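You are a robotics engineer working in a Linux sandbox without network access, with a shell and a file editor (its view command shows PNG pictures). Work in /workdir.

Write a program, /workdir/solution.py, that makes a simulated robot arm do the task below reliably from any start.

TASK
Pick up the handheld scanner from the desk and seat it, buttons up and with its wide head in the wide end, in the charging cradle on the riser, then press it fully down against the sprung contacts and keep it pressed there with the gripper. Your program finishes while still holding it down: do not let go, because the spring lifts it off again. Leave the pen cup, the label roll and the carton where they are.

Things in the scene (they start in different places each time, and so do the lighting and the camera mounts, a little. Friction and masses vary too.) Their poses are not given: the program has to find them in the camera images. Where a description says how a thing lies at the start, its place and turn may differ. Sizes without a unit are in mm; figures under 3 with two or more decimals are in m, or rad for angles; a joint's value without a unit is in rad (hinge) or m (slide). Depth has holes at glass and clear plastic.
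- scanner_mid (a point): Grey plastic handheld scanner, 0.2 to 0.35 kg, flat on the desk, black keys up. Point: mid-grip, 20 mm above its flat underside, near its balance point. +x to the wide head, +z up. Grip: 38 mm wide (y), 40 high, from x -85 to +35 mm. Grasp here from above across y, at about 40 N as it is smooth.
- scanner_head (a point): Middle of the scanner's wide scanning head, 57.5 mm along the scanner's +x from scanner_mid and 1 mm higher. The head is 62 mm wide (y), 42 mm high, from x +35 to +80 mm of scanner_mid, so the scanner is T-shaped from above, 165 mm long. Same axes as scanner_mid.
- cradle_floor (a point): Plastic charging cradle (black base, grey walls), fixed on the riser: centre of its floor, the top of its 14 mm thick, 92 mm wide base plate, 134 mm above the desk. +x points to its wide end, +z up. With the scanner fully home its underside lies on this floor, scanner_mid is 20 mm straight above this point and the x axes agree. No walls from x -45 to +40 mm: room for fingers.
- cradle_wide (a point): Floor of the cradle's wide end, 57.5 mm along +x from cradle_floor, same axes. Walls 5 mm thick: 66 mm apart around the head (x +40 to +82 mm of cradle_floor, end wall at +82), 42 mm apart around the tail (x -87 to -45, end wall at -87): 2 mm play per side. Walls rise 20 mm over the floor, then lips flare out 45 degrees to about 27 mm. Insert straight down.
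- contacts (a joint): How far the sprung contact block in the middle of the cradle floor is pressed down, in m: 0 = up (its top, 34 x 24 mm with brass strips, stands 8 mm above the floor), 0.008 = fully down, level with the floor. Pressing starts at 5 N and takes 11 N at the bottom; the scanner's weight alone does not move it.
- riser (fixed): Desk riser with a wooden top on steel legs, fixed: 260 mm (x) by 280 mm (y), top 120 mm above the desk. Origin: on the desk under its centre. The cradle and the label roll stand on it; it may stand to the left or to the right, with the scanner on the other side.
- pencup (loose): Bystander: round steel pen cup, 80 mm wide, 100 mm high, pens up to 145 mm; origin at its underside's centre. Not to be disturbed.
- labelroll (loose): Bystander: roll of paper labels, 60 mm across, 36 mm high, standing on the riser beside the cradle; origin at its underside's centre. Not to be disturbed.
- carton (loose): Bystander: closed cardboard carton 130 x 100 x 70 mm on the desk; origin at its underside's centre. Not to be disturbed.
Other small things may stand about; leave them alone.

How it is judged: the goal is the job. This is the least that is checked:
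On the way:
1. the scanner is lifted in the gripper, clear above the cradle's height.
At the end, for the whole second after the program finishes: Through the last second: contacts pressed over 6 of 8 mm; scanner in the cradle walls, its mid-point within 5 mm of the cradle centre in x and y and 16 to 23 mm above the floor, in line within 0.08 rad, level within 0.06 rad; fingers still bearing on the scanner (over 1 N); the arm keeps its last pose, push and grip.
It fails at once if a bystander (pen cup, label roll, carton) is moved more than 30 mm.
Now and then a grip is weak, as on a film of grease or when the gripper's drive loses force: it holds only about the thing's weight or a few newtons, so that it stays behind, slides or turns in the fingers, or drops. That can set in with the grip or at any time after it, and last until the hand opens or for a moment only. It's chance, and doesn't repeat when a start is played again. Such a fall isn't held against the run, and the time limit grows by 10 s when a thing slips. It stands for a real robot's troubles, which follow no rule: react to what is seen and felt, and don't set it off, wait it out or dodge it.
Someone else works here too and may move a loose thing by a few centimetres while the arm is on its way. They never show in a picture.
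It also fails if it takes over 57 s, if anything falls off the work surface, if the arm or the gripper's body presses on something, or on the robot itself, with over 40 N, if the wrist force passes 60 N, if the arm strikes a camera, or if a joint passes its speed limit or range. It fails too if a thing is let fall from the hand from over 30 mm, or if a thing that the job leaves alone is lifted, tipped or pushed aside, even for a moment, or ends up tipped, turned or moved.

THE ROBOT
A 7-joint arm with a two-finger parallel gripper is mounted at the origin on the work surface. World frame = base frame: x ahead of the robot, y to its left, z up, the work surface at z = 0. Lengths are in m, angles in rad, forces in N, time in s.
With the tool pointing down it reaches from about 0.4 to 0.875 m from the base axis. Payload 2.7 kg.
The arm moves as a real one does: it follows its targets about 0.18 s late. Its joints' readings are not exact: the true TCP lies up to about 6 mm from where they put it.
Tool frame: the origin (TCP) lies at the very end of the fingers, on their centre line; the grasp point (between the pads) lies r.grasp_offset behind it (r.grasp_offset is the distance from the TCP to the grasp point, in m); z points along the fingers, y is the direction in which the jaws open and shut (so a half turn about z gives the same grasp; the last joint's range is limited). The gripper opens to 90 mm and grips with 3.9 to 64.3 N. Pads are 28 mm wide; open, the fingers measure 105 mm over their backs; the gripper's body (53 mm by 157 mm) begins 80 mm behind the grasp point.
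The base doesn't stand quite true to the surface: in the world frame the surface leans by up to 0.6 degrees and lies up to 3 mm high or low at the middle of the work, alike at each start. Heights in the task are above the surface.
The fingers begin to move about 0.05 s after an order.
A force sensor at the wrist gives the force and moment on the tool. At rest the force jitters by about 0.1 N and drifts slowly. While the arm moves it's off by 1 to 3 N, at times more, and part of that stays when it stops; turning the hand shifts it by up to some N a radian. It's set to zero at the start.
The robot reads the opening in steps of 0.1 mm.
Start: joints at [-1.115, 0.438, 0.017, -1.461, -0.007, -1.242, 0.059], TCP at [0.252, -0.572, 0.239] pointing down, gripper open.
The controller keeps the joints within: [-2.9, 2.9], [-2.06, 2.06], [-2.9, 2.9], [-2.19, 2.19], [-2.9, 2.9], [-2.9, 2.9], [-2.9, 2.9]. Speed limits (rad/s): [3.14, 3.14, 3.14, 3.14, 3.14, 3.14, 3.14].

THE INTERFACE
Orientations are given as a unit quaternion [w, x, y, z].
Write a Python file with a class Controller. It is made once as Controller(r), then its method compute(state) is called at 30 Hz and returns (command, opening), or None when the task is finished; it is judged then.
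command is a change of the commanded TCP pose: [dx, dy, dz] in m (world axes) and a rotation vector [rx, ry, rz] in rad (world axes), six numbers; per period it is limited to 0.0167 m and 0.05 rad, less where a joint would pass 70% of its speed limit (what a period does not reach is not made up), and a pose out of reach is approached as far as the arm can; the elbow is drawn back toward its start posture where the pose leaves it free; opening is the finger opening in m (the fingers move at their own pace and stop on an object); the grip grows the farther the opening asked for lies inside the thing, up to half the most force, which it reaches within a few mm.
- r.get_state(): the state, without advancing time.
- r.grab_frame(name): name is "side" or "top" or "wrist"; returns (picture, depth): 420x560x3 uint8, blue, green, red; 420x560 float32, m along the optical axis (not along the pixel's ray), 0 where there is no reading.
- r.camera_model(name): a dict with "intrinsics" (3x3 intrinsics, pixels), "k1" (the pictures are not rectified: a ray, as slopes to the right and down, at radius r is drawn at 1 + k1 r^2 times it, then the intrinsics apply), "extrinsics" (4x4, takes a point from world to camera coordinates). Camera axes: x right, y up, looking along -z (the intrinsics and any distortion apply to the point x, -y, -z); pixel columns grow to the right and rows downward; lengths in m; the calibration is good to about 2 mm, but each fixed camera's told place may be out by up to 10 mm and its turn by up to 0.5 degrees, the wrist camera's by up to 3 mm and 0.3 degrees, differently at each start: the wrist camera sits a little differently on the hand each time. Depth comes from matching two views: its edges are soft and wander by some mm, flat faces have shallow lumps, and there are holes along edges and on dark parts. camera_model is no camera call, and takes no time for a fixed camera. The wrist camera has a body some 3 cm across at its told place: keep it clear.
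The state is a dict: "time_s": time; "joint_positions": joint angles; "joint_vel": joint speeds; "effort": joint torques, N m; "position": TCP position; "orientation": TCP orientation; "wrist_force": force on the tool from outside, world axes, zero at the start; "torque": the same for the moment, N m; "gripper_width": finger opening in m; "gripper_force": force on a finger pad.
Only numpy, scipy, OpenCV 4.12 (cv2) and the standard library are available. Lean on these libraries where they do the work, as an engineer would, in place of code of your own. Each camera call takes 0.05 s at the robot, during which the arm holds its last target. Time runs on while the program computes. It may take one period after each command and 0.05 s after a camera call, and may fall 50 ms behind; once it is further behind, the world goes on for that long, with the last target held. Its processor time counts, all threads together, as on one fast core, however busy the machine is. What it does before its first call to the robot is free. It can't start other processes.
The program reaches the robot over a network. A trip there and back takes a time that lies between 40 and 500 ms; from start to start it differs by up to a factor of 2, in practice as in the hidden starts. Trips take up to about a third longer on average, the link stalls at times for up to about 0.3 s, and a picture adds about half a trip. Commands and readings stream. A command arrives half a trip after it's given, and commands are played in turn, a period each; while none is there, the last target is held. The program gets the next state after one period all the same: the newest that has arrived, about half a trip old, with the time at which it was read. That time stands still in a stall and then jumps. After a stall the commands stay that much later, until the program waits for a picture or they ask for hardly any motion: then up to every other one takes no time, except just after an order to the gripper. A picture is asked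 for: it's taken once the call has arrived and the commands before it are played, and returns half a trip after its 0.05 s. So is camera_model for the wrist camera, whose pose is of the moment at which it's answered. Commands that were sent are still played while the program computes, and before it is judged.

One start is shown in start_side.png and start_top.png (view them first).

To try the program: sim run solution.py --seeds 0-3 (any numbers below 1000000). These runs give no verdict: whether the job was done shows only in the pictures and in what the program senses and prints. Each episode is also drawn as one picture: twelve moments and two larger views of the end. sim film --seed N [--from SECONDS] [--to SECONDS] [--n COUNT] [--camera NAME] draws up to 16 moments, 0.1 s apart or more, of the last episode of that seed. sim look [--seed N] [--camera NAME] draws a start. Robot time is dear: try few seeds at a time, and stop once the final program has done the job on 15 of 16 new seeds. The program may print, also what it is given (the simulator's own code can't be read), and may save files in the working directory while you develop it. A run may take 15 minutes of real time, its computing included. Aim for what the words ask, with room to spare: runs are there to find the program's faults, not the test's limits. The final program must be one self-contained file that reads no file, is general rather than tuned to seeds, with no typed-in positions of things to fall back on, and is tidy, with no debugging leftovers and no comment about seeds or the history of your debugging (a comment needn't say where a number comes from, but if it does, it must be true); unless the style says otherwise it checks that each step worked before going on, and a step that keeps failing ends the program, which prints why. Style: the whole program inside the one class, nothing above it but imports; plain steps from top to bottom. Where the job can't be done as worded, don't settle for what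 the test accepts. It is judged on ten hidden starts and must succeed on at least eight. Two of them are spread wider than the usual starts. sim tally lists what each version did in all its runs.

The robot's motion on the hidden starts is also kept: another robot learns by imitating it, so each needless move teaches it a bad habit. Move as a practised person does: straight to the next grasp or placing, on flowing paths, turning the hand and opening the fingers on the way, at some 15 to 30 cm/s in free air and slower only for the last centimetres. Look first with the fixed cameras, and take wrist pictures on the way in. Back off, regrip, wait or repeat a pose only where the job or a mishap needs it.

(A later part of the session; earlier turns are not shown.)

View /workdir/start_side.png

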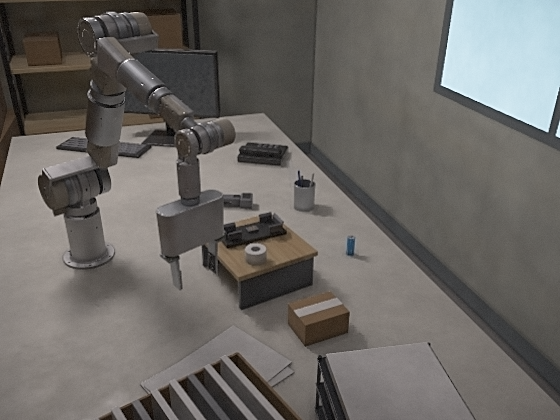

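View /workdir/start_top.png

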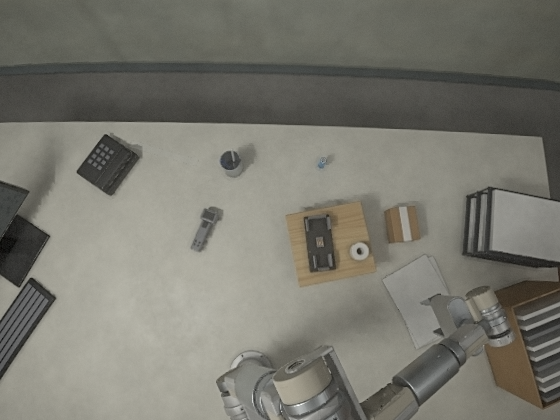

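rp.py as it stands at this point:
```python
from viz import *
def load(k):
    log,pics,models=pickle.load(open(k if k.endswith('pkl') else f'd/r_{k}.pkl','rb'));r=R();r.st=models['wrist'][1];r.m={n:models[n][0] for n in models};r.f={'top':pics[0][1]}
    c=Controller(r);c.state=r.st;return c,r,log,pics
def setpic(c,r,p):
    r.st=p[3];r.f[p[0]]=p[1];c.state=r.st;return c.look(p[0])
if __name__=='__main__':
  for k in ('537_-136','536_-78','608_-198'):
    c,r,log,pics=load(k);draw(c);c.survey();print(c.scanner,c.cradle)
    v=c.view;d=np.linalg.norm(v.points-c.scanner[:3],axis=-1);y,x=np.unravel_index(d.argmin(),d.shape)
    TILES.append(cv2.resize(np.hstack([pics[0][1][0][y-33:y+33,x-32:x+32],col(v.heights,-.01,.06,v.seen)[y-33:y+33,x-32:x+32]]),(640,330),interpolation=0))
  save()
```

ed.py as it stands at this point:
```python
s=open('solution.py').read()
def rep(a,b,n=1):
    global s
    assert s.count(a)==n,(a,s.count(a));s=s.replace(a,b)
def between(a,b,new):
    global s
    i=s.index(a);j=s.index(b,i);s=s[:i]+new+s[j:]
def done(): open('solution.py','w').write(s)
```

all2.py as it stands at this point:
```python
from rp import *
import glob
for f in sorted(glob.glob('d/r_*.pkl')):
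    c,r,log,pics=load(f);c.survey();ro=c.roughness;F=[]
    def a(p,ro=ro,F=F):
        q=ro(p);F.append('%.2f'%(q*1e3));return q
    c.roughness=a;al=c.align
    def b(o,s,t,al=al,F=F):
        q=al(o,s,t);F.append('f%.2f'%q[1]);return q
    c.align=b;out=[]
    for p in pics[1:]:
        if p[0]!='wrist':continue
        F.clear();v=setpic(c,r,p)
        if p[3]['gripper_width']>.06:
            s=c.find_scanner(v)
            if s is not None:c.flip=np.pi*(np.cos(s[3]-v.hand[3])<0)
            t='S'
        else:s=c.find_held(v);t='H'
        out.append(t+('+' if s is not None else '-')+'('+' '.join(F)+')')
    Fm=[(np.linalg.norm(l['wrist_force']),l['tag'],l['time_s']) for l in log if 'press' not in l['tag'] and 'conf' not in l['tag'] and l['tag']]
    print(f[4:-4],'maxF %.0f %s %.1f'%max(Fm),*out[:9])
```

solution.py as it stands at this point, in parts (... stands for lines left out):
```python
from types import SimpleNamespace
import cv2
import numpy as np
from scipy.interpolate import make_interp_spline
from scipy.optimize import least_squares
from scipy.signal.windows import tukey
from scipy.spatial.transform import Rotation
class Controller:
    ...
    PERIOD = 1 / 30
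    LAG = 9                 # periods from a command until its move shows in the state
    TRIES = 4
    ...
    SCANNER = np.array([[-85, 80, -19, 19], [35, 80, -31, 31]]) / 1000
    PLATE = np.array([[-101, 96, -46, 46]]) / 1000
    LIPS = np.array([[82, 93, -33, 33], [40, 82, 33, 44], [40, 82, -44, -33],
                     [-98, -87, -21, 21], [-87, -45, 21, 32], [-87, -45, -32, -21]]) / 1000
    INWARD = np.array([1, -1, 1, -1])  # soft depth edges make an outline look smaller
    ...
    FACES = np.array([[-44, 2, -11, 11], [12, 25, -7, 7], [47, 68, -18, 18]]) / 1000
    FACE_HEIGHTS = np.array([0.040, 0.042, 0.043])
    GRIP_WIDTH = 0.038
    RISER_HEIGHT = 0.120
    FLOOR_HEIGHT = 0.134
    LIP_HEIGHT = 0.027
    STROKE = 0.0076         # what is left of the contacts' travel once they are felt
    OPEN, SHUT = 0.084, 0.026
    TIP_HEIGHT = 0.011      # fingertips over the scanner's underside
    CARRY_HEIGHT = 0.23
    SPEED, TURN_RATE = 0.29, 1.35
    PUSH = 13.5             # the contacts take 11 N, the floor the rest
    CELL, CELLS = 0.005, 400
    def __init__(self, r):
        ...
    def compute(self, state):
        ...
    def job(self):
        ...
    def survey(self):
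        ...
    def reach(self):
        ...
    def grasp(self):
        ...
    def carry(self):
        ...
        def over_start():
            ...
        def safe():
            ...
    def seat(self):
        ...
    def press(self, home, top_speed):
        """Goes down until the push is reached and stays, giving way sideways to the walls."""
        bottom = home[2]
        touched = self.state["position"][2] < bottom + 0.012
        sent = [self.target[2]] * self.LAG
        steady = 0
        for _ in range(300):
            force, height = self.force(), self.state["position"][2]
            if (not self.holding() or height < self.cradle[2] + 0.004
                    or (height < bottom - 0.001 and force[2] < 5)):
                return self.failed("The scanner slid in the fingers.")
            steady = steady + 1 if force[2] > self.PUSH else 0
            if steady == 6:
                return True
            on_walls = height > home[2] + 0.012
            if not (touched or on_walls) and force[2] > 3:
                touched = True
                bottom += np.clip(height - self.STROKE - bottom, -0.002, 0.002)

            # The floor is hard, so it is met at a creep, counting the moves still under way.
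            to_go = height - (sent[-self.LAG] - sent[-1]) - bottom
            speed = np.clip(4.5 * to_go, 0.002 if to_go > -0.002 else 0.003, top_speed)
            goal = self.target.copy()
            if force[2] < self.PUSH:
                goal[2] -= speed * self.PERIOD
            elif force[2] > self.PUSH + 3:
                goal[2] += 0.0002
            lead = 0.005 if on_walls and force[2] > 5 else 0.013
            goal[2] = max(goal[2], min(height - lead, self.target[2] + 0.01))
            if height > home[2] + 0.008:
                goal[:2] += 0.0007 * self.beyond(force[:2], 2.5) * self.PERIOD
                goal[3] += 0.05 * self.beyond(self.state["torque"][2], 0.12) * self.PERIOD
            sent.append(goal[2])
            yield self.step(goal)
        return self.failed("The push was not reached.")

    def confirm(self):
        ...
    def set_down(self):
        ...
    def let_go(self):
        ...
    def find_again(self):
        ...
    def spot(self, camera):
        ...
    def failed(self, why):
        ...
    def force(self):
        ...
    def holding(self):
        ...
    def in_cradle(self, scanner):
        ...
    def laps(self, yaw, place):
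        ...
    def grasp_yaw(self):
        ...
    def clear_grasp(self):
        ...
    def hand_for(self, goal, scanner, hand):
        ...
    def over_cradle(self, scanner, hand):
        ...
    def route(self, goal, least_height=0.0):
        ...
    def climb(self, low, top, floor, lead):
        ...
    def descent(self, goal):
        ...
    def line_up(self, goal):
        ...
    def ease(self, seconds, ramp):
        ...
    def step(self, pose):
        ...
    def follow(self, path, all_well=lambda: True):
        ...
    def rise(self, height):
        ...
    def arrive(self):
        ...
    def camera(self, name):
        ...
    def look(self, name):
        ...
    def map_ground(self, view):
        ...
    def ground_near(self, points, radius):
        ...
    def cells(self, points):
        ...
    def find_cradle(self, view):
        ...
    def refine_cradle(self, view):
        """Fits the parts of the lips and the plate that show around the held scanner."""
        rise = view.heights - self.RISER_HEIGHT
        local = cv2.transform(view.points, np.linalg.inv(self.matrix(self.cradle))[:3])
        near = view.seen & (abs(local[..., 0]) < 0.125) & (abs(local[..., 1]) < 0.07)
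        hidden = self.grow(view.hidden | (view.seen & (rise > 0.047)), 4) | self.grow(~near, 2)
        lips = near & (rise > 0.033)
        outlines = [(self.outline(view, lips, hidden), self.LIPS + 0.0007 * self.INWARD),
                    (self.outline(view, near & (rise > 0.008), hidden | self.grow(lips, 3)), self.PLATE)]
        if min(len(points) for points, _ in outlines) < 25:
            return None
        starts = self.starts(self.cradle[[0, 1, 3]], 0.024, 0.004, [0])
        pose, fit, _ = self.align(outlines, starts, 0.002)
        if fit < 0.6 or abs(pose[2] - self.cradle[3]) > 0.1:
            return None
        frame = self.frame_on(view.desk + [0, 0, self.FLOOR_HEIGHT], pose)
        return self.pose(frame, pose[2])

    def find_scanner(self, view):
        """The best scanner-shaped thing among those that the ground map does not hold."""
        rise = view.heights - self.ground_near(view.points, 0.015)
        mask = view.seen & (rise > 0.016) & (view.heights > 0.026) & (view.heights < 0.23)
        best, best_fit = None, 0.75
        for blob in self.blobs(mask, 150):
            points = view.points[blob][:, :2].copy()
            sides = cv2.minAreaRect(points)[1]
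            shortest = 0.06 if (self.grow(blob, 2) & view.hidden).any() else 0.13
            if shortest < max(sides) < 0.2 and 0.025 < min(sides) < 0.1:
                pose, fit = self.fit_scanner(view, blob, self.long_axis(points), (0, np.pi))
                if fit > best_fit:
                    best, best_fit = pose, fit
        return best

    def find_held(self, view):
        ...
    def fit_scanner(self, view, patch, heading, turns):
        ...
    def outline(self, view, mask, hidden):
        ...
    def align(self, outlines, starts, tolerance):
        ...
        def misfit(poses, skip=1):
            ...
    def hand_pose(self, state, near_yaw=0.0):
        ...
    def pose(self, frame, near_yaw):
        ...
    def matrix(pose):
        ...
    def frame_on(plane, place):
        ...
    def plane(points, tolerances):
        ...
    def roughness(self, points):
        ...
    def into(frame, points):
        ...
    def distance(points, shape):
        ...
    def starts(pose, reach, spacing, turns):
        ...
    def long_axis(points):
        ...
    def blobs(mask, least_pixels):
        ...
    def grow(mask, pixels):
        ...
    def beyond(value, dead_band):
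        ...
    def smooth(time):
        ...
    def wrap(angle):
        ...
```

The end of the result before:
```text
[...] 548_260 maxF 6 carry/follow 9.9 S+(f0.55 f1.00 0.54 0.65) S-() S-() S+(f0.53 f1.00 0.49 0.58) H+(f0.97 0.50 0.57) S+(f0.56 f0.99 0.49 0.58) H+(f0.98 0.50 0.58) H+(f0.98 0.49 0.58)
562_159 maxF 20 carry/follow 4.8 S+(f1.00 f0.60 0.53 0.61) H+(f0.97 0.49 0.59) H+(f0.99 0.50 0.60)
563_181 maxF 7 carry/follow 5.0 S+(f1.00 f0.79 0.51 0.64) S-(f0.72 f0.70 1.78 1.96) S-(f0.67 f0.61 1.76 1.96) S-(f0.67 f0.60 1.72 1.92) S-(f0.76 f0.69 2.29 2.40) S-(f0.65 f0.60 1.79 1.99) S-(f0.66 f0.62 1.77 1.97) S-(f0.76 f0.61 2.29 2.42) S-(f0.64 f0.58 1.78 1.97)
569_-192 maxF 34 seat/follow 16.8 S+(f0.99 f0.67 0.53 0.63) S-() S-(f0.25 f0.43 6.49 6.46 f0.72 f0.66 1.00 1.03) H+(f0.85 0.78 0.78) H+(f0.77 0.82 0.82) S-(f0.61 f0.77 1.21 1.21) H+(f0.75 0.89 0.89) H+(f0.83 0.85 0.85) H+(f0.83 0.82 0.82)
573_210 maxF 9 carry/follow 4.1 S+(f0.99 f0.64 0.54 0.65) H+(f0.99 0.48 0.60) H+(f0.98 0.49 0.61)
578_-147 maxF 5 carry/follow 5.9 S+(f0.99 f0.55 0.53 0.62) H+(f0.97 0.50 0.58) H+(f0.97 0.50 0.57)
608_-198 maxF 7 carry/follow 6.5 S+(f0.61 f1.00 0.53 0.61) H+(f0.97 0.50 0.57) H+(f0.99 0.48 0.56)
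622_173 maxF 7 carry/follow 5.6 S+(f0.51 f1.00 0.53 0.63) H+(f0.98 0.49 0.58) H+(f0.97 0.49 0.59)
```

```bash
cd /workdir; python3 -c "
from rp import *
for k in ('505_-217','407_258'):
  log=pickle.load(open(f'd/r_{k}.pkl','rb'))[0];print(k)
  for l in log[-16:]:print('%.3f %.4f %.4f'%(l['time_s'],l['target'][2],l['position'][2]),(l['wrist_force']-l['tare']).round(1),l['effort'].round(1))
log=pickle.load(open('d/r_562_159.pkl','rb'))[0]
for l in log:
  if 4<l['time_s']<5.1:print(l['tag'],'%.3f'%l['time_s'],l['target'][:4],l['position'],(l['wrist_force']-l['tare']).round(1),'%.4f'%l['gripper_width'],l['joint_positions'][[2,6]])
c,r,log,pics=load('548_260');c.survey();o=[]
for p in pics[2:6]:
  if p[0]!='wrist':continue
  v=setpic(c,r,p);rise=v.heights-c.ground_near(v.points,.015);m=v.seen&(rise>.016)&(v.heights>.026)
  o.append(np.vstack([p[1][0],col(v.heights,.1,.22,m)]))
cv2.imwrite('m.png',np.hstack(o))
"
```

View /workdir/m.png

```text
505_-217
16.467 0.1420 0.1449 [-2.2  2.3  9.4] [ -6.5 -11.6   4.6   4.2  -1.9   2.5   0.4]
16.500 0.1419 0.1447 [-1.9  2.2  9.7] [ -6.5 -11.9   4.7   4.2  -2.    2.6   0.3]
16.533 0.1418 0.1446 [-2.   2.5  9.9] [ -6.6 -12.1   4.6   4.1  -1.9   2.5   0.3]
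16.567 0.1418 0.1444 [-1.9  2.7  9.9] [ -6.6 -12.4   4.7   4.2  -1.9   2.5   0.4]
16.600 0.1417 0.1443 [-2.   2.5 10.1] [ -6.6 -12.6   4.7   4.1  -2.    2.6   0.3]
16.633 0.1416 0.1442 [-2.   2.5 10. ] [ -6.6 -12.8   4.7   4.1  -1.9   2.6   0.3]
16.667 0.1416 0.1441 [-2.   2.6 10. ] [ -6.5 -13.    4.7   4.1  -2.    2.6   0.4]
16.700 0.1415 0.1439 [-2.1  2.7 10.4] [ -6.6 -13.3   4.7   4.   -1.9   2.6   0.3]
16.733 0.1414 0.1438 [-2.5  2.7 11.4] [ -6.6 -13.5   4.6   4.   -1.9   2.6   0.4]
16.767 0.1414 0.1438 [-3.   3.4 14.2] [ -6.7 -13.7   4.7   3.6  -1.9   2.7   0.3]
16.800 0.1414 0.1438 [-3.2  3.3 15.3] [ -6.9 -13.8   4.9   3.3  -1.9   2.7   0.3]
16.833 0.1416 0.1438 [-3.9  4.1 17.1] [ -7.1 -14.1   5.    3.   -1.9   2.8   0.2]
16.867 0.1418 0.1438 [-4.   4.1 18.6] [ -7.  -14.2   5.1   2.7  -1.8   2.9   0.2]
16.900 0.1420 0.1438 [-5.2  5.1 20.9] [ -7.1 -14.3   5.1   2.5  -1.9   2.9   0.3]
16.925 0.1420 0.1438 [-4.6  4.6 21.2] [ -7.2 -14.6   5.2   2.4  -1.8   3.    0.2]
17.192 0.1420 0.1437 [-7.4  6.7 32.5] [ -7.4 -18.    5.6   1.8  -1.7   2.9   0.3]
407_258
13.692 0.1428 0.1466 [-3.2 -0.5  8.8] [ 5.5 -6.1 -7.6  3.6  0.7  2.1 -0.2]
13.725 0.1427 0.1463 [-3.2 -0.5  8.9] [ 5.4 -6.1 -7.5  3.5  0.8  2.1 -0.3]
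13.758 0.1427 0.1460 [-3.1 -0.2  9.1] [ 5.5 -5.9 -7.6  3.7  0.8  2.1 -0.3]
13.792 0.1426 0.1458 [-2.8 -0.1  9.4] [ 5.4 -5.8 -7.6  3.8  0.8  2.1 -0.3]
13.825 0.1425 0.1455 [-2.9 -0.1  9.6] [ 5.4 -5.7 -7.6  4.   0.7  2.  -0.2]
13.858 0.1425 0.1453 [-2.8  0.   9.7] [ 5.4 -5.6 -7.5  4.1  0.8  2.  -0.3]
13.892 0.1424 0.1451 [-2.4  0.2  9.8] [ 5.4 -5.6 -7.6  4.3  0.9  1.9 -0.2]
13.925 0.1423 0.1449 [-2.2  0.5 10. ] [ 5.4 -5.6 -7.7  4.6  0.8  1.8 -0.3]
13.958 0.1423 0.1448 [-2.   0.5 11. ] [ 5.4 -5.4 -7.7  4.8  0.9  1.7 -0.3]
13.992 0.1423 0.1447 [-2.   0.8 14.7] [ 5.3 -4.4 -7.7  5.1  0.9  1.7 -0.2]
14.025 0.1423 0.1447 [-1.8  1.2 16.3] [ 5.4 -3.1 -7.7  5.3  0.8  1.6 -0.3]
14.058 0.1425 0.1447 [-1.5  1.2 16.7] [ 5.4 -2.4 -7.8  5.7  0.9  1.5 -0.3]
14.092 0.1427 0.1447 [-1.2  1.5 17.8] [ 5.3 -2.  -7.7  5.8  0.9  1.5 -0.3]
14.125 0.1429 0.1447 [-0.9  1.5 19.1] [ 5.3 -1.5 -7.8  6.2  0.9  1.4 -0.3]
14.158 0.1429 0.1447 [-0.7  1.8 20.4] [ 5.3 -1.  -7.8  6.4  1.   1.3 -0.3]
14.408 0.1429 0.1447 [ 1.   2.7 18.1] [ 4.8 -1.9 -7.5  7.3  1.   0.7 -0.2]
grasp 4.017 [ 0.5943 -0.2441  0.0113 -3.0225] [ 0.5948 -0.2446  0.0186] [-0.4 -0.5 -2.9] 0.0820 [-0.0857  2.6322]
grasp 4.050 [ 0.5943 -0.2441  0.0113 -3.0225] [ 0.5947 -0.2446  0.0169] [ 0.  -0.5 -3.2] 0.0791 [-0.0847  2.6327]
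grasp 4.083 [ 0.5943 -0.2441  0.0113 -3.0225] [ 0.5946 -0.2445  0.0155] [-0.4 -0.1 -3.1] 0.0757 [-0.0837  2.6333]
grasp 4.117 [ 0.5943 -0.2441  0.0113 -3.0225] [ 0.5946 -0.2445  0.0145] [-0.2  0.2 -2.4] 0.0720 [-0.0827  2.6338]
grasp 4.150 [ 0.5943 -0.2441  0.0113 -3.0225] [ 0.5945 -0.2445  0.0138] [-0.2 -0.  -2.4] 0.0681 [-0.0818  2.6344]
grasp 4.183 [ 0.5943 -0.2441  0.0113 -3.0225] [ 0.5945 -0.2445  0.0133] [-0.3 -0.1 -1.8] 0.0641 [-0.081  2.635]
grasp 4.217 [ 0.5943 -0.2441  0.0113 -3.0225] [ 0.5946 -0.2445  0.013 ] [-0.3  0.1 -1.8] 0.0601 [-0.0802  2.6355]
grasp 4.250 [ 0.5943 -0.2441  0.0113 -3.0225] [ 0.5946 -0.2446  0.0128] [-0.2 -0.  -1.5] 0.0562 [-0.0794  2.6361]
grasp 4.283 [ 0.5943 -0.2441  0.0113 -3.0225] [ 0.5946 -0.2446  0.0127] [-0.2  0.  -1.5] 0.0522 [-0.0786  2.6366]
grasp 4.317 [ 0.5943 -0.2441  0.0113 -3.0225] [ 0.5946 -0.2446  0.0126] [-0.2  0.1 -1.7] 0.0482 [-0.0779  2.6372]
grasp 4.350 [ 0.5943 -0.2441  0.0113 -3.0225] [ 0.5946 -0.2446  0.0125] [-0.2 -0.  -1.7] 0.0442 [-0.0771  2.6377]
grasp 4.383 [ 0.5943 -0.2441  0.0113 -3.0225] [ 0.5946 -0.2446  0.0124] [-0.1  0.1 -1.4] 0.0402 [-0.0764  2.6382]
grasp 4.417 [ 0.5943 -0.2441  0.0113 -3.0225] [ 0.5946 -0.2447  0.0123] [-0.2 -0.1 -0.2] 0.0379 [-0.0757  2.6387]
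grasp 4.450 [ 0.5943 -0.2441  0.0113 -3.0225] [ 0.5946 -0.2447  0.0123] [-1.9  1.   3.9] 0.0379 [-0.0751  2.6392]
carry/follow 4.483 [ 0.5943 -0.244   0.0115 -3.022 ] [ 0.5946 -0.2447  0.0123] [-2.1  1.2  6. ] 0.0379 [-0.0744  2.6398]
carry/follow 4.517 [ 0.5943 -0.244   0.012  -3.022 ] [ 0.5947 -0.2447  0.0123] [-2.7  1.7  7.7] 0.0379 [-0.0738  2.6402]
carry/follow 4.550 [ 0.5943 -0.244   0.0131 -3.022 ] [ 0.5947 -0.2448  0.0123] [-2.8  1.7  9.1] 0.0379 [-0.0732  2.6407]
carry/follow 4.583 [ 0.5943 -0.244   0.0149 -3.022 ] [ 0.5948 -0.2448  0.0123] [-3.1  2.1 10.7] 0.0379 [-0.0726  2.6412]
carry/follow 4.617 [ 0.5943 -0.244   0.0177 -3.022 ] [ 0.5948 -0.2449  0.0123] [-3.5  2.4 12.6] 0.0379 [-0.072   2.6416]
carry/follow 4.650 [ 0.5943 -0.244   0.0213 -3.022 ] [ 0.5948 -0.2449  0.0123] [-3.8  2.6 13.8] 0.0379 [-0.0714  2.642 ]
carry/follow 4.683 [ 0.5943 -0.244   0.0257 -3.022 ] [ 0.5949 -0.245   0.0123] [-4.   2.7 15.4] 0.0379 [-0.0709  2.6424]
carry/follow 4.717 [ 0.5943 -0.244   0.031  -3.022 ] [ 0.5949 -0.245   0.0123] [-4.2  2.9 17. ] 0.0379 [-0.0703  2.6428]
carry/follow 4.750 [ 0.5943 -0.244   0.0368 -3.022 ] [ 0.5949 -0.245   0.0123] [-4.6  3.2 18. ] 0.0379 [-0.0698  2.6433]
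carry/follow 4.783 [ 0.5943 -0.2438  0.043  -3.0199] [ 0.595  -0.2451  0.0123] [-2.9  1.2  7.5] 0.0379 [-0.0692  2.6437]
carry/follow 4.817 [ 0.5942 -0.2431  0.0493 -3.0153] [ 0.5951 -0.2451  0.0124] [-0.4 -0.7 -4.7] 0.0379 [-0.0685  2.6442]
carry/follow 4.850 [ 0.5941 -0.242   0.0557 -3.0073] [ 0.5948 -0.2448  0.0128] [ 1.3 -0.7 -5.4] 0.0379 [-0.0677  2.6447]
carry/follow 4.883 [ 0.5938 -0.2403  0.062  -2.9952] [ 0.5936 -0.2441  0.0141] [ 1.3  0.7 -5.3] 0.0379 [-0.067   2.6453]
carry/follow 4.917 [ 0.5936 -0.2379  0.0684 -2.9785] [ 0.5922 -0.2435  0.0166] [ 1.4  1.6 -6. ] 0.0379 [-0.0664  2.6458]
carry/follow 4.950 [ 0.5932 -0.2348  0.0747 -2.9569] [ 0.591  -0.243   0.0202] [ 0.2  1.3 -5.9] 0.0379 [-0.066   2.6462]
carry/follow 4.983 [ 0.5928 -0.2311  0.0811 -2.9305] [ 0.5898 -0.2425  0.0247] [-0.3  0.7 -6.4] 0.0379 [-0.0657  2.6462]
carry/follow 5.017 [ 0.5923 -0.2267  0.0875 -2.8995] [ 0.5889 -0.2421  0.03  ] [-0.   0.3 -6.4] 0.0379 [-0.0653  2.6462]
carry/follow 5.050 [ 0.5917 -0.2218  0.0938 -2.8644] [ 0.5888 -0.2418  0.0362] [ 0.9 -0.8 -5.3] 0.0379 [-0.0645  2.645 ]
carry/follow 5.083 [ 0.591  -0.2163  0.1002 -2.8257] [ 0.5893 -0.2414  0.0431] [ 1.3 -1.3 -5. ] 0.0379 [-0.0631  2.6406]
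```

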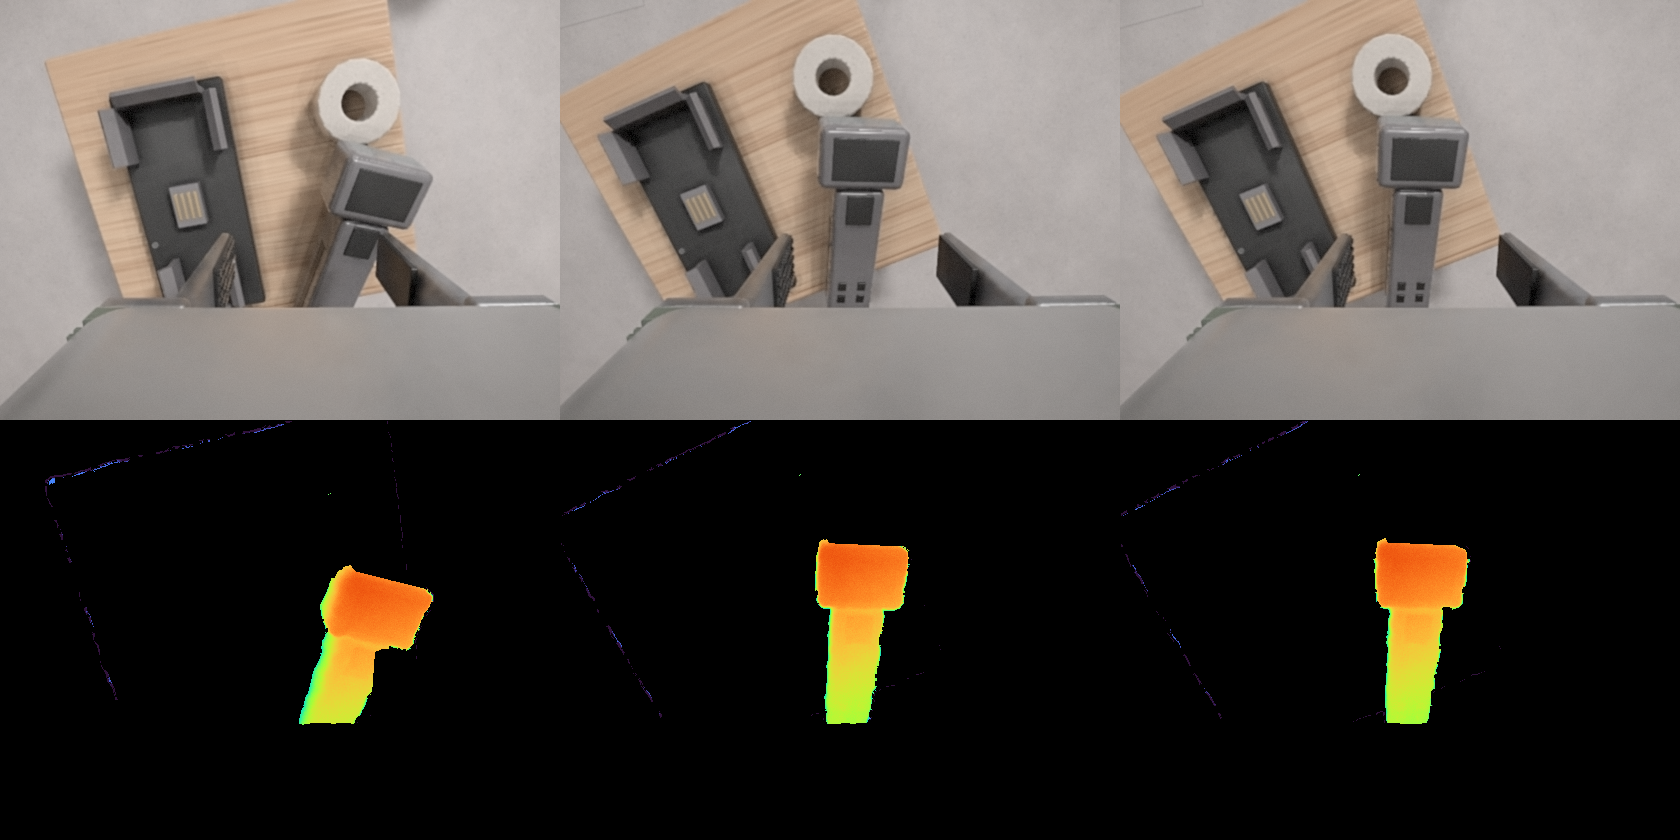

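```bash
cd /workdir; python3 - <<'E'
from ed import *
rep('''        for blob in self.blobs(mask, 150):
''','''        for blob in self.blobs(mask if view.fixed else ~self.grow(~mask, 2), 150):
''')
rep("(self.grow(blob, 2) & view.hidden)","(self.grow(blob, 4) & view.hidden)")
rep("0.025 < min(sides) < 0.1:","0.02 < min(sides) < 0.1:")
rep('''            elif force[2] > self.PUSH + 3:
                goal[2] += 0.0002
            lead = 0.005 if on_walls and force[2] > 5 else 0.013
            goal[2] = max(goal[2], min(height - lead, self.target[2] + 0.01))
''','''            # The stiff arm pushes as hard as its target leads, so the lead is kept short.
            lead = 0.005 if on_walls and force[2] > 5 else 0.013
            if force[2] > self.PUSH + 3:
                lead = 0.0013
            goal[2] = max(goal[2], min(height - lead, self.target[2] + 0.01))
''')
rep('''            on_walls = height > home[2] + 0.012
''','''            if height > home[2] + self.LIP_HEIGHT + 0.005 and force[2] < 5:
                self.tare = self.tare + 0.2 * force  # still in free air
            on_walls = height > home[2] + 0.012
''')
rep("abs(pose[2] - self.cradle[3]) > 0.1:","abs(pose[2] - self.cradle[3]) > 0.15:")
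rep("if steady == 6:","if steady == 8:")
done()
E
python3 all2.py | grep -v "^496\|^506\|^563\|^569" | grep -- "[SH]-"
cat solution.py wrap.txt > dbg.py
(cat dbg.py; echo "WHEN=[.07,.04,.025]"; cat drop.txt) > dbgd.py; sim run dbgd.py --seeds 22,28-30 | grep -v "drawn\|fits"; sim run dbg.py --seeds 31-36 | grep -v "drawn\|fits\| top\|cradle \["
```

```text
483_-234 maxF 34 let_go 17.3 S+(f1.00 f0.77 0.52 0.65) H+(f1.00 0.48 0.48) S+(f0.84 f1.00 0.48 0.48) S+(f0.86 f1.00 0.52 0.52) S-() S+(f0.77 f1.00 0.45 0.45) S-() S-() S+(f0.57 f1.00 0.53 0.62)
seed 22: ran (21.79 s, 0.12 s of it while the program computed)
  peaks (forces smoothed over 0.04 s; joint_speed as a share of its limit): {'wrist_N': 19.94, 'joint_speed': 0.5}
  printed:
    top [ 0.5923  0.1975 -0.003   1.0795 -0.0251  0.1607] [ 0.5067 -0.2179  0.134   0.0634  0.      0.    ]
     scanner False [ 0.5988  0.2051 -0.0029  1.0919  0.0022 -0.0053] desk -0.0028
    DROP 0.04 8.675 [ 0.5242 -0.1863  0.2177]
     held None F [0. 0. 0.]
    11.9 s: The scanner does not lie properly in the hand.
     scanner False None desk -0.0018
     scanner True [ 0.5056 -0.2177  0.1415 -6.1987  0.0058  0.0375] desk 0.0036
     scanner False [ 0.5127 -0.2152  0.142  -6.1989 -0.004  -0.0058] desk -0.0001
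     held (array([ 0.0005, -0.0018, -0.0114, -0.    , -0.0006, -0.0001]), 'rise 0.0077') F [2.1037 3.7952 2.2669]
     cradle [ 0.5118 -0.214   0.1344  0.0932 -0.0037 -0.0062]
     press True err [ 0.0016 -0.0016  0.0001 -0.0073 -0.0023  0.0018] maxF [ 3.3  8.6 17.3] tq [1.87 0.67 0.05]
     held (array([ 0.0006, -0.0024, -0.0114, -0.    , -0.0005, -0.0001]), 'rise 0.0001') F [-2.7555  8.5522 17.6854]
    The scanner is home and held down.
    507_-218 reach/follow@0.0 grasp/follow@4.0 grasp@5.3 carry/follow@6.1 carry/arrive@8.7 seat/follow@8.9 let_go@11.9 reach/rise/follow@12.6 reach/follow@13.9 grasp/follow@16.4 grasp@17.8 seat/press/press@18.3 seat/confirm@20.1 @20.4
seed 28: ran (18.13 s, 0.12 s of it while the program computed)
  peaks (forces smoothed over 0.04 s; joint_speed as a share of its limit): {'wrist_N': 14.69, 'joint_speed': 0.37}
  printed:
    top [ 0.6094 -0.1136 -0.0007 -2.4817 -0.0066 -0.0257] [0.4797 0.2305 0.134  6.0727 0.     0.    ]
     scanner False [ 0.6177 -0.1251 -0.0033 -2.4502 -0.0087 -0.0016] desk -0.0036
    DROP 0.025 7.575 [0.4756 0.2073 0.2113]
    7.8 s: The grip gave way while carrying.
     scanner False [ 0.4689  0.2314  0.1474 -0.2219  0.1607  0.0016] desk -0.0018
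    10.6 s: The grip gave way while carrying.
     scanner False [ 0.4685  0.2303  0.1462 -0.2227  0.1617 -0.0029] desk -0.0026
     held (array([-0.0006, -0.0006, -0.012 , -0.    ,  0.0025, -0.0001]), 'rise 0.0671') F [0. 0. 0.]
     cradle [ 0.4884  0.225   0.1307  6.0691 -0.0066 -0.0019]
     press True err [ 0.0009 -0.0011  0.0015 -0.0003 -0.0039 -0.    ] maxF [ 2.2  2.3 16.4] tq [-0.41  0.69  0.  ]
     held (array([-0.0005, -0.0005, -0.012 ,  0.    ,  0.004 ,  0.0017]), 'rise 0.0005') F [-2.0547 -2.0175 16.8488]
    The scanner is home and held down.
    480_230 reach/follow@0.0 grasp/follow@3.1 grasp@4.4 carry/follow@5.0 let_go@7.8 grasp/follow@8.3 grasp@9.4 carry/follow@9.9 carry/set_down/follow@10.1 let_go@10.6 grasp/follow@11.1 grasp@11.8 carry/follow@12.4 seat/follow@13.7 seat/press/press@14.5 seat/confirm@16.5 @16.7
seed 29: ran (18.66 s, 0.07 s of it while the program computed)
  peaks (forces smoothed over 0.04 s; joint_speed as a share of its limit): {'wrist_N': 13.01, 'joint_speed': 0.22}
  printed:
    top [ 0.4403 -0.3201 -0.0006 -1.0884  0.0037 -0.1079] [0.5087 0.3134 0.134  0.0098 0.     0.    ]
     scanner False [ 0.4438 -0.3178  0.0006  5.1982 -0.0093 -0.0022] desk 0.0007
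    DROP 0.07 6.775 [0.4894 0.2512 0.2175]
    6.9 s: The grip gave way while carrying.
     scanner False [ 0.4952  0.3116  0.1576 -0.1825  0.1102 -0.4724] desk 0.0018
     scanner False [ 0.4956  0.3129  0.1573 -0.1791  0.11   -0.477 ] desk 0.0017
     held (array([-0.0001, -0.0017, -0.012 ,  0.    ,  0.0019,  0.0051]), 'rise 0.0601') F [0. 0. 0.]
     cradle [ 0.51    0.3131  0.1354 -0.0406 -0.0031  0.0035]
     press True err [ 0.0006 -0.0007 -0.0002 -0.0003 -0.0032 -0.0001] maxF [ 3.1  2.5 15.4] tq [-0.67  0.81 -0.01]
     held (array([ 0.0001, -0.0015, -0.0119,  0.    ,  0.0036,  0.0024]), 'rise -0.0001') F [-3.0616 -2.4758 15.4639]
    The scanner is home and held down.
    509_313 reach/follow@0.0 grasp/follow@2.1 grasp@3.4 carry/follow@3.9 let_go@6.9 reach/rise/follow@7.4 reach/follow@8.0 grasp/follow@8.9 grasp@11.4 carry/follow@11.9 seat/follow@13.7 seat/press/press@14.4 seat/confirm@17.1 @17.3
seed 30: ran (15.97 s, 0.13 s of it while the program computed)
  peaks (forces smoothed over 0.04 s; joint_speed as a share of its limit): {'wrist_N': 16.19, 'joint_speed': 0.47}
  printed:
    top [ 0.4956 -0.225   0.0003 -2.708   0.0059  0.1497] [0.4792 0.221  0.134  0.1464 0.     0.    ]
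     scanner False [ 0.5059 -0.219  -0.0021 -2.7285 -0.0086  0.0122] desk -0.0019
    DROP 0.04 7.1833 [0.4658 0.186  0.2153]
    7.3 s: The grip gave way while carrying.
     scanner False [ 0.4685  0.2244  0.1547  0.0395  0.1211 -0.3979] desk -0.0005
     held (array([-0.0012, -0.0011, -0.0127, -0.    ,  0.0017,  0.0059]), 'rise 0.0631') F [0. 0. 0.]
     cradle [ 0.4876  0.2256  0.1333  0.1394 -0.0067  0.0037]
     press True err [ 0.0008  0.     -0.0004  0.0015 -0.0048 -0.0006] maxF [ 4.   4.1 16.2] tq [ 0.85  0.98 -0.19]
     held (array([-0.0011, -0.0011, -0.0126,  0.    ,  0.006 ,  0.0053]), 'rise -0.0000') F [-3.8747  3.0078 16.309 ]
    The scanner is home and held down.
    479_221 reach/follow@0.0 grasp/follow@2.6 grasp@3.9 carry/follow@4.4 let_go@7.3 grasp/follow@7.8 grasp@9.0 carry/follow@9.5 seat/follow@11.2 seat/press/press@11.9 seat/confirm@14.4 @14.6
4 run
seed 31: ran (13.6 s, 0.13 s of it while the program computed)
  peaks (forces smoothed over 0.04 s; joint_speed as a share of its limit): {'wrist_N': 37.84, 'joint_speed': 0.22}; upsets: ['scanner was moved 18 mm at 3.3 s']
  printed:
     scanner False [ 0.6163  0.2333 -0.0014  1.7539  0.0019 -0.0066] desk -0.0013
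     held (array([ 0.0098, -0.0037, -0.0107,  3.1416, -0.0036,  0.0056]), 'rise 0.0617') F [0. 0. 0.]
     press True err [ 0.0008 -0.0011  0.0003  0.0003 -0.0005  0.0016] maxF [ 6.5  4.8 27.5] tq [ 1.04  1.33 -0.07]
     held (array([ 0.0101, -0.0038, -0.0106,  3.1415, -0.0074,  0.0071]), 'rise -0.0001') F [-6.8801  5.1307 29.5893]
    The scanner is home and held down.
    601_-255 reach/follow@0.0 grasp/follow@4.1 grasp@5.3 carry/follow@5.8 seat/follow@8.7 seat/press/press@9.4 seat/confirm@11.8 @12.2
seed 32: ran (12.57 s, 0.12 s of it while the program computed)
  peaks (forces smoothed over 0.04 s; joint_speed as a share of its limit): {'wrist_N': 12.51, 'joint_speed': 0.26}
  printed:
     scanner False [ 0.4192  0.1724  0.0011  5.6931 -0.0043  0.0009] desk 0.0010
     held (array([ 0.0003, -0.0015, -0.0109, -0.    ,  0.0012,  0.0034]), 'rise 0.0582') F [0. 0. 0.]
     press True err [ 0.0006 -0.0007  0.0027  0.0009 -0.0032 -0.001 ] maxF [ 2.2  2.3 15.2] tq [ 0.55  1.01 -0.07]
     held (array([ 0.0007, -0.0009, -0.0132, -0.    , -0.0034,  0.0046]), 'rise 0.0004') F [-2.2698  2.3548 15.078 ]
    The scanner is home and held down.
    577_-225 reach/follow@0.0 grasp/follow@4.0 grasp@5.4 carry/follow@5.9 seat/follow@8.5 seat/press/press@9.2 seat/confirm@10.9 @11.2
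seed 33: ran (13.17 s, 0.07 s of it while the program computed)
  peaks (forces smoothed over 0.04 s; joint_speed as a share of its limit): {'wrist_N': 32.74, 'joint_speed': 0.25}; upsets: ['scanner was moved 18 mm at 3.4 s']
  printed:
     scanner False [ 0.4881  0.3019 -0.0009  2.2979  0.0012 -0.0032] desk -0.0006
     held (array([ 0.0013, -0.0021, -0.0102,  0.    , -0.0026,  0.002 ]), 'rise 0.0607') F [0. 0. 0.]
     press True err [ 0.0011 -0.001  -0.0003  0.0003 -0.0011 -0.0012] maxF [ 7.9  5.2 36.1] tq [1.06 1.29 0.  ]
     held (array([ 0.0014, -0.0023, -0.0101, -0.    , -0.0036,  0.0039]), 'rise -0.0002') F [-6.9747  4.0092 30.9241]
    The scanner is home and held down.
    556_-143 reach/follow@0.0 grasp/follow@4.1 grasp@5.3 carry/follow@5.9 carry/arrive@8.7 seat/follow@8.8 seat/press/press@9.7 seat/confirm@11.6 @11.8
seed 34: ran (12.37 s)
  peaks (forces smoothed over 0.04 s; joint_speed as a share of its limit): {'wrist_N': 14.24, 'joint_speed': 0.37}
  printed:
     scanner False [ 0.5611 -0.2978  0.001   1.4467  0.0053 -0.001 ] desk 0.0012
     held (array([ 0.0012, -0.0007, -0.0093, -0.    ,  0.0004, -0.0037]), 'rise 0.0631') F [0. 0. 0.]
     press True err [ 0.0007 -0.0003 -0.0001  0.0001 -0.0045  0.0008] maxF [ 1.5  1.3 16.5] tq [ 0.08  0.5  -0.02]
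     held (array([ 0.0014,  0.    , -0.0093, -0.    ,  0.003 , -0.0038]), 'rise -0.0003') F [-0.613  -0.4403 16.7663]
    The scanner is home and held down.
    472_303 reach/follow@0.0 grasp/follow@2.9 grasp@4.1 carry/follow@4.6 seat/follow@7.8 seat/press/press@8.5 seat/confirm@10.8 @11.0
seed 35: ran (12.1 s, 0.06 s of it while the program computed)
  peaks (forces smoothed over 0.04 s; joint_speed as a share of its limit): {'wrist_N': 35.0, 'joint_speed': 0.19}; upsets: ['scanner was moved 22 mm at 2.6 s']
  printed:
     scanner False [ 0.578   0.101  -0.0031  2.0788  0.0023 -0.0066] desk -0.0031
     held (array([-0.0007, -0.0012, -0.0106,  3.1416, -0.0016,  0.0025]), 'rise 0.0633') F [0. 0. 0.]
     press True err [ 0.0007 -0.001   0.     -0.0001 -0.003  -0.0005] maxF [ 8.1  8.9 37.2] tq [ 2.2   1.64 -0.05]
     held (array([-0.0004, -0.0012, -0.0105,  3.1415, -0.0042,  0.0027]), 'rise -0.0001') F [-7.4791  8.1419 35.1071]
    The scanner is home and held down.
    465_-303 reach/follow@0.0 grasp/follow@3.6 grasp@4.9 carry/follow@5.5 seat/follow@8.0 seat/press/press@8.7 seat/confirm@10.5 @10.7
seed 36: ran (12.88 s, 0.07 s of it while the program computed)
  peaks (forces smoothed over 0.04 s; joint_speed as a share of its limit): {'wrist_N': 14.27, 'joint_speed': 0.32}
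  printed:
     scanner False [ 0.4599 -0.2137 -0.0016  2.3663  0.0081  0.0047] desk -0.0017
     held (array([-0.0005, -0.0032, -0.0101,  3.1416, -0.0009, -0.0031]), 'rise 0.0614') F [0. 0. 0.]
     press True err [ 0.0003 -0.0004 -0.0001  0.001   0.002  -0.0014] maxF [ 2.4  2.3 16.2] tq [ 0.39 -0.42 -0.04]
     held (array([-0.0002, -0.0023, -0.01  , -3.1416, -0.0015, -0.0044]), 'rise 0.0000') F [ 1.8642  2.1683 16.0711]
    The scanner is home and held down.
    444_255 reach/follow@0.0 grasp/follow@2.4 grasp@3.7 carry/follow@4.3 carry/arrive@8.2 seat/follow@8.3 seat/press/press@9.3 seat/confirm@11.3 @11.5
6 run
```

```bash
cd /workdir; python3 -c "
from rp import *
for k in ('465_-303','556_-143'):
  log=pickle.load(open(f'd/r_{k}.pkl','rb'))[0];print(k)
  for l in log[-30:]:print('%.3f %.4f %.4f'%(l['time_s'],l['target'][2],l['position'][2]),(l['wrist_force']-l['tare']).round(1))
log=pickle.load(open('d/r_480_230.pkl','rb'))[0]
for l in log:
  if 9.8<l['time_s']<10.7:print(l['tag'],'%.3f'%l['time_s'],l['target'][2].round(4),l['position'],(l['wrist_force']-l['tare']).round(1),'%.4f %.1f'%(l['gripper_width'],l['gripper_force']))
c,r,log,pics=load('601_-255');c.survey();c.view=setpic(c,r,pics[1]);c.scanner=c.find_scanner(c.view);c.target=c.view.hand;print(c.scanner,c.clear_grasp())
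v=c.view;L=c.into(c.matrix(c.scanner),v.points);m=v.seen&(L[...,2]>.006)&(c.distance(L,c.SCANNER)>.013);print(L[::3,::3][m[::3,::3]&(abs(L[::3,::3,0])<.04)&(abs(L[::3,::3,1])<.09)])
I=pics[1][1][0].copy();I[m]=(0,0,255);cv2.imwrite('m.png',np.hstack([I,col(v.heights,0,.1,v.seen)]))
"
```

View /workdir/m.png

```text
465_-303
9.592 0.1457 0.1552 [-0.3  0.1  0.4]
9.625 0.1454 0.1538 [-0.1  0.1  0.2]
9.658 0.1453 0.1525 [0.1 0.7 4.4]
9.692 0.1451 0.1515 [-0.2  1.3  5.1]
9.725 0.1448 0.1507 [-0.6  1.6  6.3]
9.758 0.1445 0.1499 [-1.   2.   6.8]
9.783 0.1442 0.1494 [-0.6  2.   7.5]
9.825 0.1440 0.1487 [-1.1  1.8  7.8]
9.858 0.1438 0.1482 [-1.5  1.9  8.2]
9.892 0.1437 0.1478 [-1.3  2.3  8.9]
9.925 0.1435 0.1475 [-1.1  1.9  9.1]
9.958 0.1435 0.1472 [-1.3  2.2  9.2]
9.992 0.1434 0.1469 [-1.1  2.4  9.4]
10.025 0.1433 0.1466 [-0.9  2.2  9.4]
10.058 0.1433 0.1463 [-0.9  2.4  9.9]
10.092 0.1432 0.1460 [-1.2  2.4 10. ]
10.117 0.1431 0.1458 [-1.3  2.3 10.2]
10.158 0.1431 0.1456 [-1.2  2.3 10.4]
10.192 0.1430 0.1453 [-1.2  2.3 10.7]
10.225 0.1429 0.1451 [-1.2  2.3 10.8]
10.258 0.1429 0.1449 [-1.6  2.1 11.8]
10.292 0.1429 0.1448 [-2.1  2.7 14.7]
10.325 0.1435 0.1448 [-3.4  4.2 18.9]
10.358 0.1435 0.1448 [-4.8  5.1 23.2]
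10.392 0.1435 0.1448 [-5.8  6.5 26.8]
10.425 0.1435 0.1447 [-6.4  7.1 30.5]
10.458 0.1435 0.1447 [-7.4  7.9 33.9]
10.492 0.1435 0.1447 [-8.1  8.9 37.2]
10.525 0.1435 0.1447 [-7.5  8.1 35.1]
10.725 0.1435 0.1447 [-8.3  8.4 33.7]
556_-143
10.658 0.1476 0.1547 [ 0.8 -0.2 -0.4]
10.692 0.1473 0.1537 [ 1.4  0.3 -0.7]
10.725 0.1468 0.1529 [0.4 0.8 4.8]
10.758 0.1464 0.1524 [-0.4  0.7  5.7]
10.792 0.1460 0.1518 [-0.8  1.   5.7]
10.825 0.1456 0.1513 [-1.1  1.1  6.5]
10.858 0.1453 0.1508 [-1.   0.9  6.8]
10.892 0.1450 0.1503 [-1.5  1.   7.5]
10.925 0.1448 0.1498 [-1.4  1.3  7.6]
10.958 0.1446 0.1494 [-1.3  1.7  7.7]
10.992 0.1445 0.1489 [-1.8  1.5  8.2]
11.025 0.1444 0.1485 [-1.6  1.6  8.3]
11.058 0.1442 0.1481 [-1.4  1.3  8.4]
11.092 0.1441 0.1478 [-1.8  1.1  8.7]
11.125 0.1440 0.1474 [-1.9  1.4  9. ]
11.158 0.1440 0.1471 [-1.8  1.6  9.5]
11.192 0.1439 0.1468 [-2.   1.5 10.1]
11.225 0.1438 0.1465 [-2.1  1.3 10. ]
11.258 0.1438 0.1462 [-1.8  1.2 10.2]
11.292 0.1437 0.1459 [-1.9  1.4 10.1]
11.325 0.1436 0.1457 [-2.   1.6 10.5]
11.358 0.1436 0.1455 [-3.3  2.4 14.3]
11.392 0.1442 0.1455 [-4.4  2.8 20.1]
11.425 0.1442 0.1455 [-5.4  3.7 24.3]
11.458 0.1442 0.1455 [-6.1  4.1 28.6]
11.492 0.1442 0.1455 [-7.1  4.6 32.5]
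11.525 0.1442 0.1455 [-7.9  5.2 36.1]
11.558 0.1442 0.1455 [-7.4  4.5 33.6]
11.592 0.1442 0.1455 [-7.   4.  30.9]
11.792 0.1442 0.1455 [-6.7  3.  28. ]
grasp 9.808 0.1582 [0.4709 0.2303 0.1596] [ 0.1 -0.1 -0.4] 0.0432 0.0
grasp 9.842 0.1582 [0.4707 0.2304 0.1594] [ 0.1 -0.3 -0.1] 0.0392 0.0
grasp 9.867 0.1582 [0.4707 0.2304 0.1594] [0.5 0.1 1.5] 0.0379 32.1
grasp 9.908 0.1582 [0.4707 0.2304 0.1593] [2.  0.1 3.9] 0.0379 32.1
carry/follow 9.942 0.1583 [0.4707 0.2303 0.1593] [2.5 0.4 4.6] 0.0379 32.1
carry/follow 9.975 0.1587 [0.4706 0.2303 0.1593] [3.3 0.7 5.5] 0.0379 32.1
carry/follow 10.000 0.1595 [0.4706 0.2303 0.1593] [3.8 0.9 6. ] 0.0379 32.1
carry/follow 10.042 0.1608 [0.4706 0.2303 0.1592] [4.7 1.1 6.9] 0.0379 32.1
carry/set_down/follow 10.067 0.1608 [0.4703 0.2302 0.159 ] [1.7 0.4 1.5] 0.0379 24.1
carry/set_down/follow 10.100 0.1606 [0.4701 0.2302 0.1588] [ 1.2 -0.3  1.2] 0.0379 10.9
carry/set_down/follow 10.142 0.1605 [0.4698 0.2302 0.1584] [0.9 0.4 0.3] 0.0380 8.7
carry/set_down/follow 10.167 0.1603 [0.4697 0.2302 0.1583] [1.1 0.7 0.4] 0.0380 8.5
carry/set_down/follow 10.208 0.16 [0.4694 0.2303 0.1581] [1.1 0.7 0. ] 0.0380 8.4
carry/set_down/follow 10.242 0.1598 [0.4693 0.2302 0.1581] [ 1.2  0.1 -0.6] 0.0380 8.3
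carry/set_down/follow 10.267 0.1596 [0.4693 0.2302 0.1582] [ 0.4  0.1 -1.4] 0.0380 8.3
carry/set_down/follow 10.300 0.1593 [0.4693 0.2302 0.1584] [ 0.6  0.  -1.4] 0.0380 8.3
carry/set_down/follow 10.333 0.1591 [0.4693 0.2302 0.1588] [ 0.1 -0.4 -1.2] 0.0380 8.3
carry/set_down/follow 10.367 0.1588 [0.4694 0.2302 0.1591] [-0.2 -0.3 -1.4] 0.0380 8.3
carry/set_down/follow 10.408 0.1586 [0.4696 0.2302 0.1596] [-0.2 -0.4 -1.6] 0.0380 8.3
carry/set_down/follow 10.442 0.1585 [0.4698 0.2301 0.1598] [ 0.2 -0.7 -1.4] 0.0380 8.3
carry/set_down/follow 10.475 0.1583 [0.47   0.2302 0.1601] [ 0.2 -0.7 -1.3] 0.0380 8.3
carry/set_down/follow 10.508 0.1583 [0.4702 0.2302 0.1601] [ 0.1 -0.5 -1.1] 0.0380 8.3
carry/set_down/follow 10.533 0.1582 [0.4703 0.2302 0.1601] [ 0.1 -0.7 -0.5] 0.0380 8.3
let_go 10.567 0.1582 [0.4704 0.2302 0.16  ] [ 0.  -0.7  0.2] 0.0380 8.3
let_go 10.600 0.1582 [0.4705 0.2302 0.16  ] [-0.1 -0.7  0.3] 0.0380 8.3
let_go 10.633 0.1582 [0.4705 0.2302 0.1598] [ 0.1 -0.8  0.2] 0.0380 8.3
let_go 10.667 0.1582 [0.4705 0.2302 0.1597] [ 0.4 -1.   0.3] 0.0380 8.3
[ 0.6169  0.2329 -0.0036  1.7532  0.003  -0.0066] [ 0.6146  0.2447  0.0073 -1.3884 -0.003   0.0066]
[[-0.0301 -0.0437  0.1287]
 [-0.0263 -0.0435  0.1189]
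 [-0.016  -0.045   0.0925]
 [-0.0285 -0.0438  0.1286]
 [-0.027  -0.0438  0.1288]
 [-0.029  -0.044   0.1374]
 [-0.0249 -0.044   0.1276]
 [-0.0278 -0.044   0.1381]
 [-0.0243 -0.0437  0.1301]
 [-0.0226 -0.0437  0.1299]
 [-0.0207 -0.044   0.1394]]
```

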